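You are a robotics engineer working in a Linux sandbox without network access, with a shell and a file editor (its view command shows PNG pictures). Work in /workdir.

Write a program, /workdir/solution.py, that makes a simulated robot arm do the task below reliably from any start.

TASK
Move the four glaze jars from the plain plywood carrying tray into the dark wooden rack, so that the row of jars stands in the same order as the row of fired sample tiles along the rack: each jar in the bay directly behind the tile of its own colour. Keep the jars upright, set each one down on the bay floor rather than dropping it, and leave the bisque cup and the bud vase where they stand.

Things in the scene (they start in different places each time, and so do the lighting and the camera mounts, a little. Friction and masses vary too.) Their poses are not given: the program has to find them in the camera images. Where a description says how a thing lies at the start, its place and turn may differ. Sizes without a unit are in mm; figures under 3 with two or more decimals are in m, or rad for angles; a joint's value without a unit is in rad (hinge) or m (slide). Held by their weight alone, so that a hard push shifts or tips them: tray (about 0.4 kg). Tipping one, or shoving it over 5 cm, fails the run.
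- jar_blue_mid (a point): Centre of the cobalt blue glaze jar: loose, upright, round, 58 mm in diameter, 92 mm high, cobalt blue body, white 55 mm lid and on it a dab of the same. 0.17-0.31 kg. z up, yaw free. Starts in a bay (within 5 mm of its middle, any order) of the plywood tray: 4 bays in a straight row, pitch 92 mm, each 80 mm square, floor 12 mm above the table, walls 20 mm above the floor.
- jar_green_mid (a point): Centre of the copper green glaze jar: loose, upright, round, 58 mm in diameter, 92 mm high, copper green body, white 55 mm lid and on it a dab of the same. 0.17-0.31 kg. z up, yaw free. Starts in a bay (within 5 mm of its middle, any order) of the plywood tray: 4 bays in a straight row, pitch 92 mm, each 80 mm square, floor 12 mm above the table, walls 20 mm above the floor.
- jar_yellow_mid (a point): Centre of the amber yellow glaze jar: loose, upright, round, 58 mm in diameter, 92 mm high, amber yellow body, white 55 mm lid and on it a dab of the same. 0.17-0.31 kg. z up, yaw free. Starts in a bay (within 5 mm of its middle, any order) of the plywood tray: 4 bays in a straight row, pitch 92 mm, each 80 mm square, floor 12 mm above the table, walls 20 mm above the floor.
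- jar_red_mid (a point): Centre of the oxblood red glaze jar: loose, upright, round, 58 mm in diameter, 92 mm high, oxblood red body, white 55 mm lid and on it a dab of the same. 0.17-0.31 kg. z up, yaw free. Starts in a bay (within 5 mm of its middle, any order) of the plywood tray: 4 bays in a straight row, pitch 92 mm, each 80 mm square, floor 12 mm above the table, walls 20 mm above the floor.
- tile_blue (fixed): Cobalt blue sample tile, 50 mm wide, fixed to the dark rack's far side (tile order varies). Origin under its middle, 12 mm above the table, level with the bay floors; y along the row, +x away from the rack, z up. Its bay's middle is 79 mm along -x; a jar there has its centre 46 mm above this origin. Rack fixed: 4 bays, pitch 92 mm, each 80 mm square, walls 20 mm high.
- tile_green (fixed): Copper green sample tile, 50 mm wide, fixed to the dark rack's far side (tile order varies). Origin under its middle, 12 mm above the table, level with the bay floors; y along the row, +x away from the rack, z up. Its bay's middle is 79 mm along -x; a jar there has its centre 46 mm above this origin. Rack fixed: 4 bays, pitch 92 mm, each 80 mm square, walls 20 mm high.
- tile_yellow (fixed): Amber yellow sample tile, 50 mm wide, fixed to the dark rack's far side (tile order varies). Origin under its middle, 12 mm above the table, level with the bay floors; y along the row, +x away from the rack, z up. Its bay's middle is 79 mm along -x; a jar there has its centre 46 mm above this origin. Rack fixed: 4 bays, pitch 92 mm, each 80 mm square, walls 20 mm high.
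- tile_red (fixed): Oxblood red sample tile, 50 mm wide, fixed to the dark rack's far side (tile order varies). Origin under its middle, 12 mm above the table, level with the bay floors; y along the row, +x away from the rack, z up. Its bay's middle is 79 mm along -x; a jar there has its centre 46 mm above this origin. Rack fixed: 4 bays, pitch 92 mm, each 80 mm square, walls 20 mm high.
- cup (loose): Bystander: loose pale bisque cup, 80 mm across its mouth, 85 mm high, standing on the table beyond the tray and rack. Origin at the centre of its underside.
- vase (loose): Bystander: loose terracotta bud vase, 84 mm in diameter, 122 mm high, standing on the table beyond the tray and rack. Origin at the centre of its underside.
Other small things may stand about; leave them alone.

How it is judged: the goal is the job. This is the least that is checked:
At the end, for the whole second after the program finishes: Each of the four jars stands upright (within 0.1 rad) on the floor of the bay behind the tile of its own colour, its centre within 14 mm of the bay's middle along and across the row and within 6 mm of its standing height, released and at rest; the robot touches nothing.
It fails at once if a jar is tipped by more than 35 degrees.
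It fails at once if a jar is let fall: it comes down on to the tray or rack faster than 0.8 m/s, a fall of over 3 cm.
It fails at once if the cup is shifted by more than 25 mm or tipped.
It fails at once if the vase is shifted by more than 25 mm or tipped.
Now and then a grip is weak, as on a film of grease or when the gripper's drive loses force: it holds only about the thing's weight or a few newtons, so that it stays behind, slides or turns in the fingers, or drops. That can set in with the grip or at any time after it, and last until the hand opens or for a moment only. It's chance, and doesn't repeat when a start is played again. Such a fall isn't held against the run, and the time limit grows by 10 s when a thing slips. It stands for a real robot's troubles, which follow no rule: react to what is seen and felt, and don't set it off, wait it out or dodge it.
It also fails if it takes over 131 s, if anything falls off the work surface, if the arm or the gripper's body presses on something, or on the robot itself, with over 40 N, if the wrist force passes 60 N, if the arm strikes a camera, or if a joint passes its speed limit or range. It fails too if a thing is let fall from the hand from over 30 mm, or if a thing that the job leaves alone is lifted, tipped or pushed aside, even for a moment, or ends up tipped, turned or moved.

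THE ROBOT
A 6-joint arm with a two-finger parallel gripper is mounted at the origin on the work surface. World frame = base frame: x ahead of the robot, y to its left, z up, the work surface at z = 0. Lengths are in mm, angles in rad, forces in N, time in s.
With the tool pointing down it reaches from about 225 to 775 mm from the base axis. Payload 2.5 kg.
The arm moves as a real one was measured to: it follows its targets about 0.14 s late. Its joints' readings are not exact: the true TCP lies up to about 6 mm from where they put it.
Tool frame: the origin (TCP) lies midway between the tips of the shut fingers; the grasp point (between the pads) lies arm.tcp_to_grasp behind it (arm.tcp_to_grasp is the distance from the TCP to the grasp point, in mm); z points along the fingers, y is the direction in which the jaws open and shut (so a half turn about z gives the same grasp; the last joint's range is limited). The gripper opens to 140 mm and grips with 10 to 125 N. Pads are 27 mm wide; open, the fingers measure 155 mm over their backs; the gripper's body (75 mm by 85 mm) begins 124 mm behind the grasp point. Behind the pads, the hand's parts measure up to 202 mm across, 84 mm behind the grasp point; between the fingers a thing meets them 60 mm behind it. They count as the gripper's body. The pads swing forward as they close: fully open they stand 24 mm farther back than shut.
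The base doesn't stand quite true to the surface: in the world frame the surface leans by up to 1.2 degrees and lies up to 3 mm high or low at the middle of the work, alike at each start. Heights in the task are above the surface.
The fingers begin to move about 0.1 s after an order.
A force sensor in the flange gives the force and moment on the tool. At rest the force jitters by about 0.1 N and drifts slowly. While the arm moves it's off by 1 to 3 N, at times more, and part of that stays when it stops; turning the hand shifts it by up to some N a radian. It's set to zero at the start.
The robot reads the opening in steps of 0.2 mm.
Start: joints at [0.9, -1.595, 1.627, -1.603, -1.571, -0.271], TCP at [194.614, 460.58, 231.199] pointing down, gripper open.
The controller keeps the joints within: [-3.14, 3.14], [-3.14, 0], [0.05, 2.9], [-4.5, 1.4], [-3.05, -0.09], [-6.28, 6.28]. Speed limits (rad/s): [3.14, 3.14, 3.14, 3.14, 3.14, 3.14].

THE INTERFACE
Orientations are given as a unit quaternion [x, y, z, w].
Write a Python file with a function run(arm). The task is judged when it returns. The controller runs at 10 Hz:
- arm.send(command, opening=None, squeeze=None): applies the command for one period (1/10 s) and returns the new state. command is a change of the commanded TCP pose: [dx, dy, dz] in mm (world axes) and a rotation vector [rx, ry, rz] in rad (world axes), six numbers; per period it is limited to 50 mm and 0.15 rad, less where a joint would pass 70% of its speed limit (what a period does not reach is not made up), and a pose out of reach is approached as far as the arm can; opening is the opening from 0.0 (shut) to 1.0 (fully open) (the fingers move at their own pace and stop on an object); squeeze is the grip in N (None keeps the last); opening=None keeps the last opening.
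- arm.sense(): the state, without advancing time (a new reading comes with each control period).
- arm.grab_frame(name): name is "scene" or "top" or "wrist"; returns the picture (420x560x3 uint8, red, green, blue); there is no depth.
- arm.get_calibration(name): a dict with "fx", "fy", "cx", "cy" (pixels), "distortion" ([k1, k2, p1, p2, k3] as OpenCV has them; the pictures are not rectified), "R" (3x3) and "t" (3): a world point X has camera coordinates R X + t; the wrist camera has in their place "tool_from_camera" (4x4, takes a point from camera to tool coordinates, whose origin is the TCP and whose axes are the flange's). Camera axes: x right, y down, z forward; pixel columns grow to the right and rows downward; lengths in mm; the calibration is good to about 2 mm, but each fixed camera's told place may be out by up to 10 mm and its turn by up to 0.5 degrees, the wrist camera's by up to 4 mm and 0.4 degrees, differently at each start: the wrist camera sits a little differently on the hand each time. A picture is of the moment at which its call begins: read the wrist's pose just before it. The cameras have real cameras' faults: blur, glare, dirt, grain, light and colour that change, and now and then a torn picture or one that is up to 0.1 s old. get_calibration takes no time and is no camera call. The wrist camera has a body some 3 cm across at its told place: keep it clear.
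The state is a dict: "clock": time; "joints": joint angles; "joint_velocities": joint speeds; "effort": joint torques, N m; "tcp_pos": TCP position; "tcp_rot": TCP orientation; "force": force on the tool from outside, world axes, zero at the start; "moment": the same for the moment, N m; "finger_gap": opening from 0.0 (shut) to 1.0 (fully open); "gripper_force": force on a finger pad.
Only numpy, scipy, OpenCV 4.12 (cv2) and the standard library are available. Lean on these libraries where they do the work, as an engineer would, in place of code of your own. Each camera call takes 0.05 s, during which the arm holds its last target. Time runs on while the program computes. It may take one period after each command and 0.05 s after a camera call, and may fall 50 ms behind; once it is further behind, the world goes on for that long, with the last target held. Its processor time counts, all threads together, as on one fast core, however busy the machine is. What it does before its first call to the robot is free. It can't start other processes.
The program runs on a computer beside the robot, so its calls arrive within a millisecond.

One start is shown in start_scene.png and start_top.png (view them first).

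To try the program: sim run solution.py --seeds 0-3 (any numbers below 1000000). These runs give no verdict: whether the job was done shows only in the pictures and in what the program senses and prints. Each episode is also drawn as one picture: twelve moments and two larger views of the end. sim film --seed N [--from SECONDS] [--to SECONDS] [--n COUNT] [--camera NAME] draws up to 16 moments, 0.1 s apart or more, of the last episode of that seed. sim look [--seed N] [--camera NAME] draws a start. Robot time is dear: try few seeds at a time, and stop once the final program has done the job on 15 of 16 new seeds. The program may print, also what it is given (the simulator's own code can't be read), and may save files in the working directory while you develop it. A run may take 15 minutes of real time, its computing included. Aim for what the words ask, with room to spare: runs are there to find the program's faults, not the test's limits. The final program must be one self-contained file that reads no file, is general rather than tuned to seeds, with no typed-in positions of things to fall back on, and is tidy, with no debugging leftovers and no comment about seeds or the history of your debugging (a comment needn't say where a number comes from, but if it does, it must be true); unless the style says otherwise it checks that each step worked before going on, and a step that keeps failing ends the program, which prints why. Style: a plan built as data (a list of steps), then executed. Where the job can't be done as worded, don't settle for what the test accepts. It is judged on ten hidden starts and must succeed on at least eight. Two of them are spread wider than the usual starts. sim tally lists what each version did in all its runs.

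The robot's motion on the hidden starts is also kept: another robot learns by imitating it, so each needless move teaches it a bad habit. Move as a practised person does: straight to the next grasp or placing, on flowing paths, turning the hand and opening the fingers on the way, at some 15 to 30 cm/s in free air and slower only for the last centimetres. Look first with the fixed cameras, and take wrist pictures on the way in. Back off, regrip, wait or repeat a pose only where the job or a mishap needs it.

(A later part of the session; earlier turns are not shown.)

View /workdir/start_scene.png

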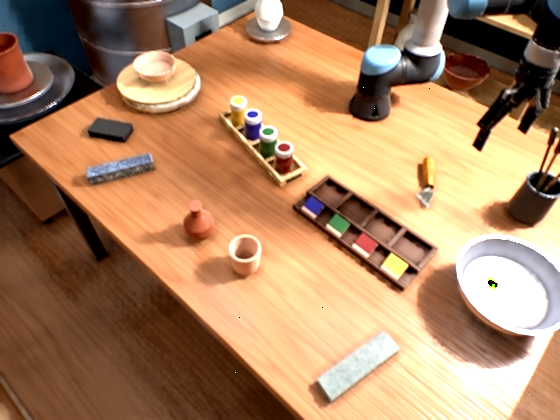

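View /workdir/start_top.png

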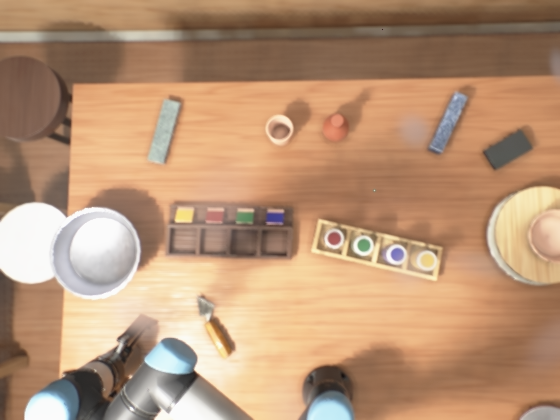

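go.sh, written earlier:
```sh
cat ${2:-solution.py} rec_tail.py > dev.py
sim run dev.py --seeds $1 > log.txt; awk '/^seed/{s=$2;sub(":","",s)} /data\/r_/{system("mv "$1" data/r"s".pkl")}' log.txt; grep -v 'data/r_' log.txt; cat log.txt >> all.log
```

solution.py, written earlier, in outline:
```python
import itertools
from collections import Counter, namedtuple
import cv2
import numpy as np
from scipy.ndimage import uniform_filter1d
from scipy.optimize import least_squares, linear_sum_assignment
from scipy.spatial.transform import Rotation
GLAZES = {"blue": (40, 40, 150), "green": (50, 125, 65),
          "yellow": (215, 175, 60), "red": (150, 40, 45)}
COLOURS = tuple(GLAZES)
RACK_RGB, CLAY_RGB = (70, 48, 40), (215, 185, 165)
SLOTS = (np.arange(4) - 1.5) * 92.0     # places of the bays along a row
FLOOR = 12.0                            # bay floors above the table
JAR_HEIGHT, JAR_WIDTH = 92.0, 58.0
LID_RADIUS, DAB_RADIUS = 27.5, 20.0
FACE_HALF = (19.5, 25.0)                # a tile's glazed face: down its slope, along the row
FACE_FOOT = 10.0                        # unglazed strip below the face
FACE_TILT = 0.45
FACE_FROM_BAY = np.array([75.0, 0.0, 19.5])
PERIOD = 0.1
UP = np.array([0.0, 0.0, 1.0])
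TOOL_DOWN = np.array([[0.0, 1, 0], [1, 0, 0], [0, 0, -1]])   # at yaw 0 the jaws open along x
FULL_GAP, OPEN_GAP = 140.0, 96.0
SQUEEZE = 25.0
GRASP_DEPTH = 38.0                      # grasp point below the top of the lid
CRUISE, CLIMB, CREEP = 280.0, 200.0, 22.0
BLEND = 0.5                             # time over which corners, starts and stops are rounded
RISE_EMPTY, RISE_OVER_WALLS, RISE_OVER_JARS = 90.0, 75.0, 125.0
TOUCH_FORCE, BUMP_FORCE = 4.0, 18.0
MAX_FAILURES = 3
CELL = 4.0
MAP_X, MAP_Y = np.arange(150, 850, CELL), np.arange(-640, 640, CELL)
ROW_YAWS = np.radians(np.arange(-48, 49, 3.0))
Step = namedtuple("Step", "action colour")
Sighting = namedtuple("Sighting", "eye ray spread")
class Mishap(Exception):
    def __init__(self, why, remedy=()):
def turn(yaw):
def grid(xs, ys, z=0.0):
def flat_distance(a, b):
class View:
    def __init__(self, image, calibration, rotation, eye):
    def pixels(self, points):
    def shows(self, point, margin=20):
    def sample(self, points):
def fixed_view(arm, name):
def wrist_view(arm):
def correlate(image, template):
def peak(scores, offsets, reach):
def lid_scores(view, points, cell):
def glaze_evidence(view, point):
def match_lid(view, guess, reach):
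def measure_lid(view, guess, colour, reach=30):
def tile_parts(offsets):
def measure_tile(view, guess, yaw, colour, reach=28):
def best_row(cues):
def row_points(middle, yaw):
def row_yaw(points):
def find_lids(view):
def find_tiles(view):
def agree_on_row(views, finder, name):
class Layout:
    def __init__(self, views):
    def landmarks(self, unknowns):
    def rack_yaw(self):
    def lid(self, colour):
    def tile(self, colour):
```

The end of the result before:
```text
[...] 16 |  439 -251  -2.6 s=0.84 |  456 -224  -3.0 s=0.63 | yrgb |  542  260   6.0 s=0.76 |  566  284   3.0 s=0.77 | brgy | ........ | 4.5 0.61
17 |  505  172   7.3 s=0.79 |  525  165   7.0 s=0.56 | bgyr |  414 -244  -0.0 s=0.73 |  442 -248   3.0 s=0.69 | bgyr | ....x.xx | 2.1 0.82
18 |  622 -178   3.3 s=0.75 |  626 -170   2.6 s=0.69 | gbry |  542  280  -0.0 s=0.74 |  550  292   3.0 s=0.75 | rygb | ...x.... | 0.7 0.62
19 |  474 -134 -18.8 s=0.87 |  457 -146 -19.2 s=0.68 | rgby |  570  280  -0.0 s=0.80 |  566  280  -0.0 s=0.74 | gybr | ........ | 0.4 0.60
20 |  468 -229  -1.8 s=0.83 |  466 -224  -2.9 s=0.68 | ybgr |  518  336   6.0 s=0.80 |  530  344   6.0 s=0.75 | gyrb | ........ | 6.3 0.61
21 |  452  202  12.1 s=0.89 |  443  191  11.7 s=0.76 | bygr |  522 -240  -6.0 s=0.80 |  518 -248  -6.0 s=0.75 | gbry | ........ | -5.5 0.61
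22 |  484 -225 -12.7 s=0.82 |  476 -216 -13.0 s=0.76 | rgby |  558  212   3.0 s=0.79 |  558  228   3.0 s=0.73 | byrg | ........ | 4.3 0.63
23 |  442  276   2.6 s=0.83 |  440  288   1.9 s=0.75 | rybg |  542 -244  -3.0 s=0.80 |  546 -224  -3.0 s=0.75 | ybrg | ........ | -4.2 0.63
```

```bash
cd /workdir; time sh go.sh 2-3; cat > tr.py <<'E'
import pickle,sys,numpy as np
np.set_printoptions(precision=1,suppress=True,floatmode='fixed')
L=pickle.load(open(f'data/r{sys.argv[1]}.pkl','rb'))
for n,s,*r in L:
    if float(sys.argv[2])<=s['clock']<=float(sys.argv[3]):
        print('%.2f'%s['clock'],*((s['tcp_pos'],s['force'],'gap %.1f gf %.1f'%(s['finger_gap']*140,s['gripper_force']),np.array(r[0][:3])) if n=='send' else (n,)))
E
python3 tr.py 3 0 13
```

```text
seed 2: stopped at 23.91 s: the force at the wrist passed 60 N (23.91 s, 3.93 s of it while the program computed)
  peaks (forces smoothed over 0.04 s; joint_speed as a share of its limit): {'wrist_N': 62.63, 'joint_speed': 0.31}
  printed:
    yellow held [ 2.2  0.4 56.5] 19.90104355662069 [471.1 353.9 102.5] 5
        4.32 [ 2.3  0.5 56.8] [ 5.6644e+02 -1.5888e+02  4.7670e+01 -1.0000e-01] 0
        4.77 [ 2.3  0.5 56.7] [ 5.6644e+02 -1.5888e+02  4.7670e+01 -1.0000e-01] 0
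        5.22 [ 2.4  0.5 56.7] [ 5.6644e+02 -1.5888e+02  4.7670e+01 -1.0000e-01] 0
        5.72 [ 2.4  0.6 57.1] [ 5.6996e+02 -1.6515e+02  4.4360e+01 -1.0000e-01] 0
        6.27 [ 2.4  0.5 56.8] [ 5.6384e+02 -1.6496e+02  4.7220e+01 -1.0000e-01] 1
        6.84 [ 2.4  0.6 57.3] [ 5.6707e+02 -1.7560e+02  4.2800e+01 -1.0000e-01] 2
        7.26 [ 2.5  0.7 57.4] [ 5.6538e+02 -1.6923e+02  4.5040e+01 -1.1000e-01] 4
        7.62 [ 2.5  0.8 57.6] [ 5.6486e+02 -1.6819e+02  4.4960e+01 -1.1000e-01] 7
        7.98 [ 2.5  0.8 57.4] [ 5.6460e+02 -1.6817e+02  4.4940e+01 -1.1000e-01] 8
    touch 6.2558434531123055 [-6.58129874  3.54328379 33.17991837]
    placed [ 0.66259408 -3.12324377  0.        ] 20.829262283953213
    green held [ 2.1  0.2 56.6] 20.3633909900815 [531.5  86.9 101.6] 10
        13.13 [ 2.1  0.  56.2] [ 5.7542e+02 -7.5810e+01  4.5750e+01 -1.2000e-01] 11
        13.64 [ 2.1  0.1 56.2] [ 5.7543e+02 -7.5810e+01  4.5660e+01 -1.2000e-01] 11
        13.98 [ 2.1 -0.  56.1] [ 5.7547e+02 -7.5830e+01  4.5490e+01 -1.2000e-01] 12
        14.33 [ 2.1  0.2 56.5] [ 5.752e+02 -7.595e+01  4.550e+01 -1.100e-01] 13
        14.68 [ 2.2  0.3 56.6] [ 5.749e+02 -7.608e+01  4.550e+01 -1.100e-01] 14
    touch 1.0695939738696367 [-4.34714885  2.26804318 20.33942433]
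    placed [ 0.59429521 -0.44189488  0.        ] 20.4590759421276
    red held [ 2.1  0.1 56.5] 20.276169967181794 [514.  172.4 101. ] 17
        19.79 [ 2.   1.3 34.3] [ 5.4379e+02 -3.5020e+02  4.6170e+01 -1.1000e-01] 15
        20.24 [ 2.   1.3 34.4] [ 5.4379e+02 -3.5021e+02  4.6160e+01 -1.1000e-01] 15
        20.75 [ 2.   1.3 34.5] [ 5.4379e+02 -3.5020e+02  4.6190e+01 -1.1000e-01] 15
        21.31 [ 2.   1.6 35.1] [ 5.4376e+02 -3.5016e+02  4.6240e+01 -1.1000e-01] 16
        21.83 [ 2.   1.4 34.5] [ 5.4381e+02 -3.5018e+02  4.5960e+01 -1.1000e-01] 19
        22.37 [ 2.1  1.5 34.8] [ 5.4404e+02 -3.5038e+02  4.5620e+01 -1.1000e-01] 22
        22.73 [ 2.   1.3 34.5] [ 5.4437e+02 -3.5067e+02  4.4920e+01 -1.1000e-01] 26
        23.08 [ 2.1  1.5 34.8] [ 5.4453e+02 -3.5066e+02  4.5010e+01 -1.1000e-01] 30
        23.49 [ 2.   1.5 34.6] [ 5.4446e+02 -3.5056e+02  4.5420e+01 -1.1000e-01] 33
    touch 26.571501061322124 [-4.23902275  0.79001879 22.58892248]
seed 3: ran (40.18 s, 3.08 s of it while the program computed)
  peaks (forces smoothed over 0.04 s; joint_speed as a share of its limit): {'wrist_N': 45.74, 'joint_speed': 0.32}
  printed:
    blue held [ 1.2  0.3 56.5] 20.88055420727868 [ 421.9 -107.5  104.2] 4
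        5.54 [ 1.2  0.2 56.3] [ 4.8702e+02  4.4616e+02  4.2430e+01 -8.0000e-02] 11
        5.99 [ 1.2  0.1 56. ] [ 4.8682e+02  4.4649e+02  4.2970e+01 -8.0000e-02] 12
        6.44 [ 1.2  0.1 56. ] [ 4.870e+02  4.471e+02  4.307e+01 -8.000e-02] 14
        6.95 [ 1.2  0.1 56. ] [ 4.8706e+02  4.4767e+02  4.3940e+01 -9.0000e-02] 18
        7.51 [ 1.2  0.1 56.1] [ 4.8704e+02  4.4809e+02  4.3350e+01 -9.0000e-02] 21
        8.07 [ 1.3  0.1 56. ] [ 4.8683e+02  4.4803e+02  4.3790e+01 -9.0000e-02] 23
        8.43 [ 1.3  0.1 56.1] [ 4.8711e+02  4.4838e+02  4.2570e+01 -9.0000e-02] 25
        8.79 [ 1.3  0.2 56.1] [ 4.8711e+02  4.4838e+02  4.2570e+01 -9.0000e-02] 26
    touch -1.6792745251254786 [-2.9330054  -3.02347992 14.42362619]
    placed [0.91137915 0.81395881 0.        ] 20.611523496125518
    red held [ 1.3 -0.1 56.5] 20.865644205855723 [ 428.  -195.8  105.5] 4
        15.14 [ 1.3 -0.1 56.4] [ 4.7937e+02  3.5694e+02  4.2600e+01 -9.0000e-02] 33
        15.59 [ 1.3 -0.1 56.4] [ 4.7937e+02  3.5694e+02  4.2600e+01 -9.0000e-02] 33
        16.04 [ 1.3 -0.1 56.3] [ 4.7936e+02  3.5699e+02  4.2730e+01 -9.0000e-02] 34
        16.49 [ 1.3 -0.  56.6] [ 4.7937e+02  3.5707e+02  4.2830e+01 -9.0000e-02] 36
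        17.02 [ 1.3 -0.1 56.5] [ 4.7935e+02  3.5721e+02  4.3100e+01 -9.0000e-02] 40
        17.58 [ 1.3 -0.1 56.4] [ 4.7935e+02  3.5721e+02  4.3100e+01 -9.0000e-02] 42
        17.94 [ 1.3 -0.  56.5] [ 4.7927e+02  3.5719e+02  4.3140e+01 -9.0000e-02] 44
    touch -1.238035338754166 [-3.94392807 -2.4227288  22.39172654]
    placed [1.1446842  0.70932302 0.        ] 20.728919735027503
    green held [ 1.2 -0.2 56.6] 21.09430278983868 [ 430.5 -288.6  105.6] 3
        24.51 [ 1.2 -0.4 56. ] [ 4.7152e+02  2.6557e+02  4.3530e+01 -9.0000e-02] 49
        24.96 [ 1.1 -0.4 55.9] [ 4.7152e+02  2.6557e+02  4.3530e+01 -9.0000e-02] 49
        25.41 [ 1.2 -0.4 56. ] [ 4.7152e+02  2.6557e+02  4.3530e+01 -9.0000e-02] 49
        25.86 [ 1.2 -0.4 56. ] [ 4.7149e+02  2.6562e+02  4.3750e+01 -9.0000e-02] 51
        26.37 [ 1.2 -0.4 56. ] [ 4.7146e+02  2.6567e+02  4.3960e+01 -9.0000e-02] 54
        26.9 [ 1.2 -0.4 56.1] [ 4.7145e+02  2.6572e+02  4.4090e+01 -9.0000e-02] 57
        27.27 [ 1.2 -0.4 56.1] [ 4.7138e+02  2.6573e+02  4.4110e+01 -9.0000e-02] 60
    touch -2.537770561283928 [-8.43036466 -2.73456371 41.23229978]
    placed [1.90779998 1.34310293 0.        ] 20.707367469644073
    yellow held [ 1.1 -0.2 56.5] 21.261928385789595 [ 435.5 -385.2  105.9] 4
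        33.83 [ 1.1 -0.3 56.2] [ 4.6360e+02  1.7385e+02  4.4630e+01 -9.0000e-02] 63
        34.28 [ 1.1 -0.2 56.3] [ 4.6360e+02  1.7385e+02  4.4630e+01 -9.0000e-02] 63
        34.73 [ 1.1 -0.1 56.5] [ 4.6360e+02  1.7385e+02  4.4630e+01 -9.0000e-02] 63
        35.18 [ 1.1 -0.1 56.6] [ 4.6360e+02  1.7385e+02  4.4630e+01 -9.0000e-02] 63
        35.63 [ 1.1 -0.2 56.4] [ 4.6359e+02  1.7389e+02  4.4800e+01 -9.0000e-02] 65
        36.14 [ 1.2 -0.1 56.6] [ 4.6358e+02  1.7392e+02  4.4890e+01 -9.0000e-02] 68
        36.48 [ 1.2 -0.1 56.6] [ 4.6348e+02  1.7396e+02  4.4910e+01 -9.0000e-02] 71
        36.81 [ 1.2 -0.1 56.7] [ 4.6336e+02  1.7400e+02  4.4940e+01 -9.0000e-02] 74
    touch -3.2090678222554914 [-6.49224144 -1.46591356 25.98976264]
    placed [1.62824504 1.12653402 0.        ] 20.872905677925388
seed 2 drawn, picture: /workdir/pics/film_27_2.png
seed 3 drawn, picture: /workdir/pics/film_27_3.png
2 run
0.00 top
0.05 scene
0.80 [194.8 460.2 231.1] [-0.1  0.3 -0.3] gap 140.0 gf 0.0 [ 1.1 -2.8 -0.5]
0.90 [195.7 457.7 230.7] [-0.3  1.2 -0.9] gap 117.7 gf 0.0 [ 3.1 -7.8 -1.3]
1.00 [198.4 451.3 229.6] [-0.5  1.0 -0.5] gap 96.5 gf 0.0 [  5.2 -12.8  -2.1]
1.10 [203.0 440.0 227.8] [-0.2  1.1 -0.3] gap 96.0 gf 0.0 [  7.2 -17.9  -3.0]
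1.20 [209.8 423.7 225.2] [-0.7  0.7 -0.6] gap 96.0 gf 0.0 [  9.2 -22.9  -3.8]
1.30 [218.4 402.7 221.8] [-0.5  0.4 -0.3] gap 96.0 gf 0.0 [ 10.3 -25.7  -4.2]
1.40 [228.3 378.5 217.9] [-0.1  0.0 -0.7] gap 96.0 gf 0.0 [ 10.3 -25.7  -4.2]
1.50 [238.5 353.2 213.7] [-1.1  0.1 -1.2] gap 96.0 gf 0.0 [ 10.3 -25.7  -4.2]
1.60 [248.8 327.6 209.5] [-0.8 -0.6  1.0] gap 96.0 gf 0.0 [ 10.3 -25.7  -4.2]
1.70 [259.2 302.0 205.2] [0.1 0.3 1.0] gap 96.0 gf 0.0 [ 10.3 -25.7  -4.2]
1.80 [269.5 276.3 200.9] [-0.1 -0.1 -0.5] gap 96.0 gf 0.0 [ 10.3 -25.7  -4.2]
1.80 wrist
2.06 [283.3 240.2 194.8] [-1.7  2.7  0.2] gap 96.0 gf 0.0 [  9.3 -26.7  -4.5]
2.16 [290.1 221.7 191.7] [-1.2  1.0 -0.2] gap 96.0 gf 0.0 [  9.8 -26.2  -4.4]
2.26 [299.2 197.5 187.6] [ 0.7  0.6 -0.9] gap 96.0 gf 0.0 [ 10.1 -25.9  -4.3]
2.36 [309.1 172.0 183.4] [ 0.1  0.9 -0.8] gap 96.0 gf 0.0 [ 10.2 -25.8  -4.3]
2.46 [319.2 146.3 179.1] [-1.0  0.2  0.8] gap 96.0 gf 0.0 [ 10.3 -25.7  -4.3]
2.46 wrist
2.68 [332.7 110.8 173.2] [-1.3  2.0 -0.9] gap 96.0 gf 0.0 [ 10.8 -26.0  -4.4]
2.78 [340.7  92.3 170.1] [-0.7  0.2 -0.3] gap 96.0 gf 0.0 [ 10.6 -25.8  -4.3]
2.88 [350.7  68.4 166.1] [-0.8 -0.0 -0.6] gap 96.0 gf 0.0 [ 10.4 -25.8  -4.3]
2.98 [361.0  43.1 161.8] [-0.4  0.2 -0.6] gap 96.0 gf 0.0 [ 10.4 -25.7  -4.3]
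3.08 [371.4  17.5 157.6] [-2.2  0.3 -1.1] gap 96.0 gf 0.0 [ 10.3 -25.7  -4.3]
3.08 wrist
3.29 [384.9 -17.5 151.7] [-1.5  1.6 -0.5] gap 96.0 gf 0.0 [ 10.6 -25.7  -4.3]
3.39 [392.9 -36.1 148.6] [-1.3 -0.2 -0.2] gap 96.0 gf 0.0 [  9.6 -23.5  -5.6]
3.39 wrist
3.54 [403.9 -63.5 142.1] [-1.6  1.9  0.3] gap 96.0 gf 0.0 [  8.9 -20.7  -8.4]
3.64 [411.3 -80.5 135.4] [-0.1 -0.4  0.8] gap 96.0 gf 0.0 [  6.2 -14.6 -11.6]
3.64 wrist
3.79 [418.7 -98.9 122.4] [0.0 0.4 0.6] gap 96.0 gf 0.0 [  2.7  -6.6 -14.5]
3.89 [ 421.7 -105.6  110.7] [-0.3  0.1  0.7] gap 96.0 gf 0.0 [  1.0  -2.5 -17.4]
3.89 wrist
4.04 [ 423.2 -109.8   91.5] [ 0.1 -1.0  0.8] gap 96.0 gf 0.0 [ -0.7   1.3 -16.3]
4.14 [ 423.1 -109.6   78.4] [ 0.1 -0.2 -0.7] gap 96.0 gf 0.0 [ -0.3   0.7 -12.4]
4.14 wrist
4.29 [ 422.5 -108.7   63.0] [ 0.2 -0.0  0.3] gap 96.0 gf 0.0 [-0.3  0.5 -8.4]
4.39 [ 422.3 -108.2   55.7] [-0.8 -0.3 -0.1] gap 96.0 gf 0.0 [-0.2  0.3 -4.5]
4.49 [ 422.0 -107.9   50.5] [-0.6  0.2  0.1] gap 96.0 gf 0.0 [-0.1  0.1 -0.9]
4.59 [ 421.9 -107.7   48.2] [-0.3 -0.2  0.1] gap 96.0 gf 0.0 [0.0 0.0 0.0]
4.69 [ 421.9 -107.7   47.6] [-0.4  0.4 -0.0] gap 73.6 gf 0.0 [0.0 0.0 0.0]
4.79 [ 422.1 -107.8   47.7] [-2.0  1.0  5.6] gap 56.9 gf 24.6 [0.0 0.0 0.0]
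4.89 [ 422.1 -107.8   47.6] [-1.4  1.1  5.7] gap 56.9 gf 24.6 [0.0 0.0 0.0]
4.89 wrist
5.04 [ 422.0 -107.7   47.8] [-0.5  0.2 -2.2] gap 56.9 gf 25.3 [-0.0 -0.0  2.2]
5.14 [ 421.7 -107.5   49.4] [-0.4  0.1 -2.8] gap 56.9 gf 25.3 [0.0 0.0 6.1]
5.24 [ 421.7 -107.5   54.4] [-0.2 -0.2 -3.0] gap 56.9 gf 25.3 [ 0.0  0.0 10.0]
5.34 [ 421.8 -107.5   63.1] [-0.7 -0.0 -3.5] gap 56.9 gf 25.3 [ 0.0  0.2 13.7]
5.44 [ 422.0 -106.9   75.3] [-0.2 -0.5 -2.4] gap 56.9 gf 25.3 [ 0.5  4.4 14.7]
5.54 [ 422.5 -103.4   89.0] [ 0.2 -1.0 -3.6] gap 56.9 gf 25.3 [ 1.2  9.8 12.9]
5.54 wrist
5.69 [423.8 -93.3 104.9] [-0.9 -1.1 -2.4] gap 56.9 gf 25.3 [ 1.8 15.3  8.9]
5.79 [425.3 -81.1 112.5] [-0.6 -1.3 -2.7] gap 56.9 gf 25.3 [ 2.4 20.7  4.9]
5.89 [427.7 -62.5 118.1] [-1.2 -0.1 -1.6] gap 56.9 gf 25.3 [ 3.1 26.1  1.0]
5.99 [430.6 -38.8 120.6] [-1.4 -0.3 -2.2] gap 56.9 gf 25.3 [ 3.3 27.8 -0.2]
5.99 wrist
6.14 [434.2  -6.1 121.2] [-0.7 -2.4 -2.4] gap 56.9 gf 25.3 [ 3.2 28.0  0.0]
6.24 [437.0  17.0 121.3] [-1.5 -0.5 -1.8] gap 56.9 gf 25.3 [ 3.2 27.9 -0.1]
6.34 [440.1  43.5 121.3] [-0.9 -0.4 -3.0] gap 56.9 gf 25.3 [ 3.2 27.8 -0.2]
6.44 [443.3  71.1 121.1] [-0.3 -0.3 -3.0] gap 56.9 gf 25.3 [ 3.3 27.8 -0.2]
6.44 wrist
6.65 [447.2 108.8 120.8] [-0.6 -1.7 -2.7] gap 56.9 gf 25.3 [ 3.3 28.1 -0.2]
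6.75 [450.0 129.3 120.8] [ 0.5 -0.3 -2.0] gap 56.9 gf 25.3 [ 3.3 28.0 -0.2]
6.85 [453.2 155.3 120.6] [-0.7 -0.5 -3.2] gap 56.9 gf 25.3 [ 3.3 27.9 -0.2]
6.95 [456.5 182.7 120.4] [-0.6  0.1 -3.0] gap 56.9 gf 25.3 [ 3.3 27.8 -0.2]
6.95 wrist
7.21 [460.5 222.0 119.9] [-0.5 -2.4 -2.7] gap 56.9 gf 25.3 [ 3.3 28.1  0.2]
7.31 [463.2 241.4 120.2] [-0.8 -2.0 -3.2] gap 56.9 gf 25.3 [ 3.3 28.0 -0.0]
7.41 [466.4 267.2 120.3] [-0.2 -0.5 -3.2] gap 56.9 gf 25.3 [ 3.3 27.9 -0.1]
7.51 [469.7 294.5 120.3] [ 0.6 -0.4 -3.0] gap 56.9 gf 25.3 [ 3.3 27.8 -0.2]
7.51 wrist
7.77 [473.6 333.7 119.6] [-0.8 -3.3 -2.5] gap 56.9 gf 25.3 [ 3.3 28.0 -0.5]
7.87 [476.3 353.1 119.6] [-0.7 -2.3 -1.7] gap 56.9 gf 25.3 [ 3.2 27.5 -0.7]
7.97 [479.4 378.1 118.8] [-0.6 -0.1 -1.7] gap 56.9 gf 25.3 [ 2.7 23.0 -3.7]
8.07 [482.1 401.6 115.6] [ 0.1  0.3 -1.7] gap 56.9 gf 25.3 [ 2.1 17.6 -7.6]
8.07 wrist
8.32 [484.7 428.5 106.1] [-0.4 -1.6 -1.1] gap 56.9 gf 25.3 [  1.3  12.1 -11.2]
8.43 [485.8 436.6  98.6] [-0.3 -0.9 -1.2] gap 56.9 gf 25.3 [  0.7   6.6 -13.0]
8.43 wrist
8.69 [486.7 446.6  81.9] [-0.3  0.2 -0.4] gap 56.9 gf 25.3 [  0.3   1.6 -13.9]
8.79 [487.0 447.7  72.8] [-0.4  0.2 -1.7] gap 56.9 gf 25.3 [  0.1   0.1 -11.1]
8.79 wrist
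9.05 [487.0 448.2  57.7] [-0.3  0.6 -1.8] gap 56.9 gf 25.3 [ 0.0  0.0 -7.5]
9.15 [487.0 448.3  52.8] [-0.2 -0.4 -2.2] gap 56.9 gf 25.3 [ 0.0  0.0 -3.9]
9.25 [486.9 448.2  48.4] [-0.8 -0.0 -2.0] gap 56.9 gf 25.3 [ 0.0  0.0 -2.2]
9.35 [486.9 448.3  45.4] [-0.9  0.1 -2.1] gap 56.9 gf 25.3 [ 0.0  0.0 -2.2]
9.45 [487.0 448.3  43.0] [-0.6 -0.5 -1.8] gap 56.9 gf 25.3 [ 0.0  0.0 -2.2]
9.55 [487.0 448.3  40.9] [-3.4 -3.0 12.6] gap 56.9 gf 26.3 [ 0.0  0.0 -2.2]
9.65 [487.6 448.8  40.8] [-3.5 -2.5 16.6] gap 56.9 gf 26.8 [-0.1 -0.1  2.8]
9.75 [487.1 448.3  40.4] [-0.0 -0.1  0.4] gap 79.2 gf 0.0 [0.0 0.0 0.0]
9.75 wrist
9.90 [487.0 448.3  41.1] [-0.3 -0.1 -0.0] gap 96.0 gf 0.0 [-0.0  0.0  2.2]
10.00 [486.9 448.2  42.9] [-0.4 -0.1 -1.2] gap 96.0 gf 0.0 [0.0 0.0 6.1]
10.10 [486.9 448.2  48.0] [ 0.2  0.4 -1.4] gap 96.0 gf 0.0 [ 0.0  0.0 10.0]
10.20 [486.9 448.2  56.7] [-0.7 -0.1 -1.1] gap 96.0 gf 0.0 [ 0.0  0.0 13.9]
10.30 [487.0 448.2  69.3] [-0.8 -0.6 -0.8] gap 96.0 gf 0.0 [-0.0 -0.1 17.8]
10.40 [487.1 447.8  85.4] [-0.4  1.0 -1.4] gap 96.0 gf 0.0 [-0.3 -3.7 17.3]
10.50 [486.9 444.7 102.1] [-1.2  0.8  0.7] gap 96.0 gf 0.0 [-0.9 -9.2 13.4]
10.60 [486.2 437.0 116.4] [-0.3  0.7 -0.3] gap 96.0 gf 0.0 [ -1.4 -14.7   9.5]
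10.70 [485.0 424.0 127.1] [ 0.2  0.9 -0.1] gap 96.0 gf 0.0 [ -1.9 -20.1   5.6]
10.80 [483.4 405.6 134.0] [-0.7  1.5  0.1] gap 96.0 gf 0.0 [ -2.4 -25.6   1.7]
10.90 [481.4 382.1 137.2] [-0.8  0.3 -0.4] gap 96.0 gf 0.0 [ -2.6 -27.9   0.0]
11.00 [479.0 355.5 138.2] [ 0.8  0.2 -0.6] gap 96.0 gf 0.0 [ -2.6 -27.9   0.0]
11.10 [476.4 327.9 138.5] [-0.0  0.6 -0.5] gap 96.0 gf 0.0 [ -2.6 -27.9   0.0]
11.20 [473.8 300.0 138.5] [ 0.1  1.5 -0.2] gap 96.0 gf 0.0 [ -2.6 -27.9   0.0]
11.30 [471.2 272.2 138.5] [-0.5 -0.0 -1.5] gap 96.0 gf 0.0 [ -2.6 -27.9   0.0]
11.40 [468.6 244.3 138.5] [-0.2  0.9 -1.6] gap 96.0 gf 0.0 [ -2.6 -27.9   0.0]
11.40 wrist
11.66 [464.5 205.4 138.4] [ 0.1  2.2 -0.2] gap 96.0 gf 0.0 [ -2.6 -27.8   0.1]
11.76 [462.8 185.9 138.4] [-0.1  1.1 -0.8] gap 96.0 gf 0.0 [ -2.6 -27.9   0.0]
11.86 [460.5 160.1 138.5] [ 0.1  0.9 -1.5] gap 96.0 gf 0.0 [ -2.6 -27.9   0.0]
11.96 [458.1 132.8 138.5] [-0.1  1.3 -1.4] gap 96.0 gf 0.0 [ -2.6 -27.9   0.0]
12.06 [455.5 105.0 138.5] [-0.4  0.3 -0.8] gap 96.0 gf 0.0 [ -2.6 -27.9   0.0]
12.06 wrist
12.29 [451.5  66.7 138.5] [-0.6  2.7  0.2] gap 96.0 gf 0.0 [ -2.6 -27.9   0.0]
12.39 [449.8  46.8 138.5] [-0.2  2.2 -0.0] gap 96.0 gf 0.0 [ -2.6 -27.9   0.0]
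12.49 [447.5  21.0 138.5] [ 0.5  0.7 -0.3] gap 96.0 gf 0.0 [ -2.6 -27.9   0.0]
12.59 [445.1  -6.4 138.5] [-0.8  0.9 -1.3] gap 96.0 gf 0.0 [ -2.6 -27.9   0.0]
12.69 [442.5 -34.1 138.5] [-0.6  1.2  0.2] gap 96.0 gf 0.0 [ -2.6 -27.9   0.0]
12.69 wrist
12.84 [439.0 -68.2 138.5] [-0.7  1.4 -0.3] gap 96.0 gf 0.0 [ -2.6 -27.9  -0.1]
12.94 [437.0 -91.4 138.4] [ 1.1  1.6 -0.2] gap 96.0 gf 0.0 [ -2.6 -27.9  -0.0]

real	1m1.076s
user	0m0.063s
sys	0m0.022s
```

```bash
cd /workdir; python3 tr.py 2 18.6 20.2;  python3 tr.py 2 7.9 9; cat > t4.py <<'E'
from solution import *
import pickle,time,cProfile
L=pickle.load(open('data/r3.pkl','rb'))
class A:
    def __init__(s,e): s.e=e
    def sense(s): return s.e[1]
    def grab_frame(s,n): return s.e[2]
    def get_calibration(s,n): return s.e[3]
def m():
  lay=Layout([fixed_view(A(e),'') for e in L[:2]])
  for e in L:
    if e[0]=='wrist' and e[1]['clock']<9: lay.observe(wrist_view(A(e))[0],100)
cProfile.run('m()',sort='cumtime')
E
python3 t4.py | head -40
```

View /workdir/pics/film_27_3.png

```text
18.64 [512.0 172.0  56.6] [0.4 0.8 0.1] gap 96.0 gf 0.0 [-0.0  0.0 -6.2]
18.74 [511.9 172.0  49.4] [ 0.5  1.5 -0.2] gap 96.0 gf 0.0 [-0.0  0.0 -2.2]
18.84 [511.9 172.0  45.7] [ 0.6  0.8 -0.2] gap 96.0 gf 0.0 [0.0 0.0 0.0]
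18.94 [511.9 172.0  44.6] [0.3 1.0 0.0] gap 73.6 gf 0.0 [0.0 0.0 0.0]
19.04 [512.0 172.0  44.6] [-1.5  0.2  5.7] gap 56.9 gf 24.8 [0.0 0.0 0.0]
19.14 [512.0 172.0  44.5] [-2.1  0.2  6.1] gap 56.9 gf 24.8 [0.0 0.0 0.0]
19.14 wrist
19.29 [511.9 172.0  44.6] [-0.2  0.9 -0.7] gap 56.9 gf 25.1 [ 0.0 -0.0  2.2]
19.39 [511.7 172.0  46.2] [ 0.2  1.1 -2.8] gap 56.4 gf 25.2 [0.0 0.0 6.1]
19.49 [511.7 172.0  51.2] [ 0.3  0.6 -3.4] gap 56.2 gf 25.2 [ 0.0  0.0 10.0]
19.59 [511.7 172.0  59.9] [-0.2  0.3 -3.3] gap 55.9 gf 25.2 [ 0.0  0.0 13.9]
19.69 [511.7 172.0  72.5] [-0.2 -0.2 -4.5] gap 55.5 gf 28.0 [ 0.0  0.0 17.8]
19.79 [511.9 172.0  88.8] [-0.2  0.8 -3.5] gap 55.5 gf 28.0 [ 0.0  0.0 20.0]
19.79 wrist
19.94 [512.1 171.7 111.9] [ 0.2  1.4 -4.7] gap 55.5 gf 28.0 [ 0.1 -1.8 18.8]
20.04 [512.1 170.0 127.1] [-0.2  1.4 -3.2] gap 55.5 gf 28.0 [ 0.4 -7.1 14.9]
20.14 [512.6 164.2 142.2] [ 0.7  2.0 -2.6] gap 55.5 gf 28.0 [  0.8 -12.6  11.0]
7.98 [ 565.6 -169.5  102.3] [-0.1  0.2 -1.1] gap 56.4 gf 25.3 [ -0.2   0.5 -16.7]
7.98 wrist
8.24 [ 565.0 -168.7   80.0] [-0.1  0.3 -0.7] gap 56.4 gf 25.3 [ -0.2   0.3 -13.3]
8.34 [ 564.9 -168.5   71.1] [-0.1  0.2 -1.6] gap 56.4 gf 25.3 [-0.1  0.1 -9.8]
8.44 [ 564.6 -168.3   61.4] [ 0.9 -0.6 -2.5] gap 56.4 gf 25.3 [-0.1  0.1 -6.3]
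8.54 [ 564.5 -168.1   54.2] [ 0.4  0.2 -2.6] gap 56.4 gf 25.3 [-0.0  0.0 -3.0]
8.64 [ 565.1 -168.4   51.2] [-6.7  3.8 32.3] gap 56.4 gf 27.9 [-0.0  0.0 -2.2]
8.74 [ 566.0 -168.8   51.2] [-8.8  5.5 38.8] gap 56.4 gf 28.6 [ 0.5 -0.2  4.8]
8.84 [ 565.0 -168.3   50.3] [ 0.2 -0.2  0.6] gap 78.8 gf 0.0 [0.0 0.0 0.0]
8.84 wrist
8.99 [ 565.1 -168.4   51.3] [0.1 0.1 0.1] gap 96.0 gf 0.0 [0.0 0.0 2.2]
         105549 function calls (105493 primitive calls) in 2.120 seconds

   Ordered by: cumulative time

   ncalls  tottime  percall  cumtime  percall filename:lineno(function)
        1    0.000    0.000    2.120    2.120 {built-in method builtins.exec}
        1    0.000    0.000    2.120    2.120 <string>:1(<module>)
        1    0.000    0.000    2.120    2.120 t4.py:9(m)
      130    0.006    0.000    1.605    0.012 solution.py:119(correlate)
      130    1.594    0.012    1.594    0.012 {matchTemplate}
       16    0.002    0.000    1.395    0.087 solution.py:319(observe)
       72    0.034    0.000    1.388    0.019 solution.py:186(measure_tile)
        1    0.000    0.000    0.723    0.723 solution.py:271(__init__)
        2    0.000    0.000    0.531    0.265 solution.py:253(agree_on_row)
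        2    0.002    0.001    0.457    0.229 solution.py:240(find_tiles)
      216    0.003    0.000    0.113    0.001 solution.py:100(sample)
       64    0.001    0.000    0.101    0.002 solution.py:158(measure_lid)
      352    0.076    0.000    0.095    0.000 solution.py:86(pixels)
        4    0.017    0.004    0.084    0.021 solution.py:207(best_row)
       38    0.001    0.000    0.075    0.002 solution.py:134(lid_scores)
       15    0.002    0.000    0.071    0.005 solution.py:335(refit)
        2    0.000    0.000    0.069    0.034 solution.py:231(find_lids)
       36    0.003    0.000    0.068    0.002 solution.py:150(match_lid)
      792    0.059    0.000    0.059    0.000 {warpAffine}
     2515    0.056    0.000    0.056    0.000 {method 'reduce' of 'numpy.ufunc' objects}
       21    0.001    0.000    0.054    0.003 _util.py:684(inner)
       21    0.002    0.000    0.053    0.003 least_squares.py:266(least_squares)
      458    0.012    0.000    0.052    0.000 solution.py:294(landmarks)
      120    0.011    0.000    0.040    0.000 solution.py:127(peak)
       21    0.000    0.000    0.040    0.002 trf.py:113(trf)
       21    0.004    0.000    0.039    0.002 trf.py:415(trf_no_bounds)
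      302    0.001    0.000    0.038    0.000 _function_base_impl.py:3936(median)
      302    0.003    0.000    0.036    0.000 _function_base_impl.py:3857(_ureduce)
      758    0.014    0.000    0.035    0.000 _linalg.py:2623(norm)
      208    0.002    0.000    0.034    0.000 solution.py:68(grid)
      302    0.005    0.000    0.029    0.000 _function_base_impl.py:4025(_median)
      216    0.019    0.000    0.019    0.000 {remap}
      208    0.003    0.000    0.019    0.000 _function_base_impl.py:5134(meshgrid)
      420    0.001    0.000    0.018    0.000 {method 'sum' of 'numpy.ndarray' objects}
       44    0.002    0.000    0.017    0.000 solution.py:142(glaze_evidence)
Traceback (most recent call last):
  File "/workdir/t4.py", line 13, in <module>
    cProfile.run('m()',sort='cumtime')
    ~~~~~~~~~~~~^^^^^^^^^^^^^^^^^^^^^^
BrokenPipeError: [Errno 32] Broken pipe
```

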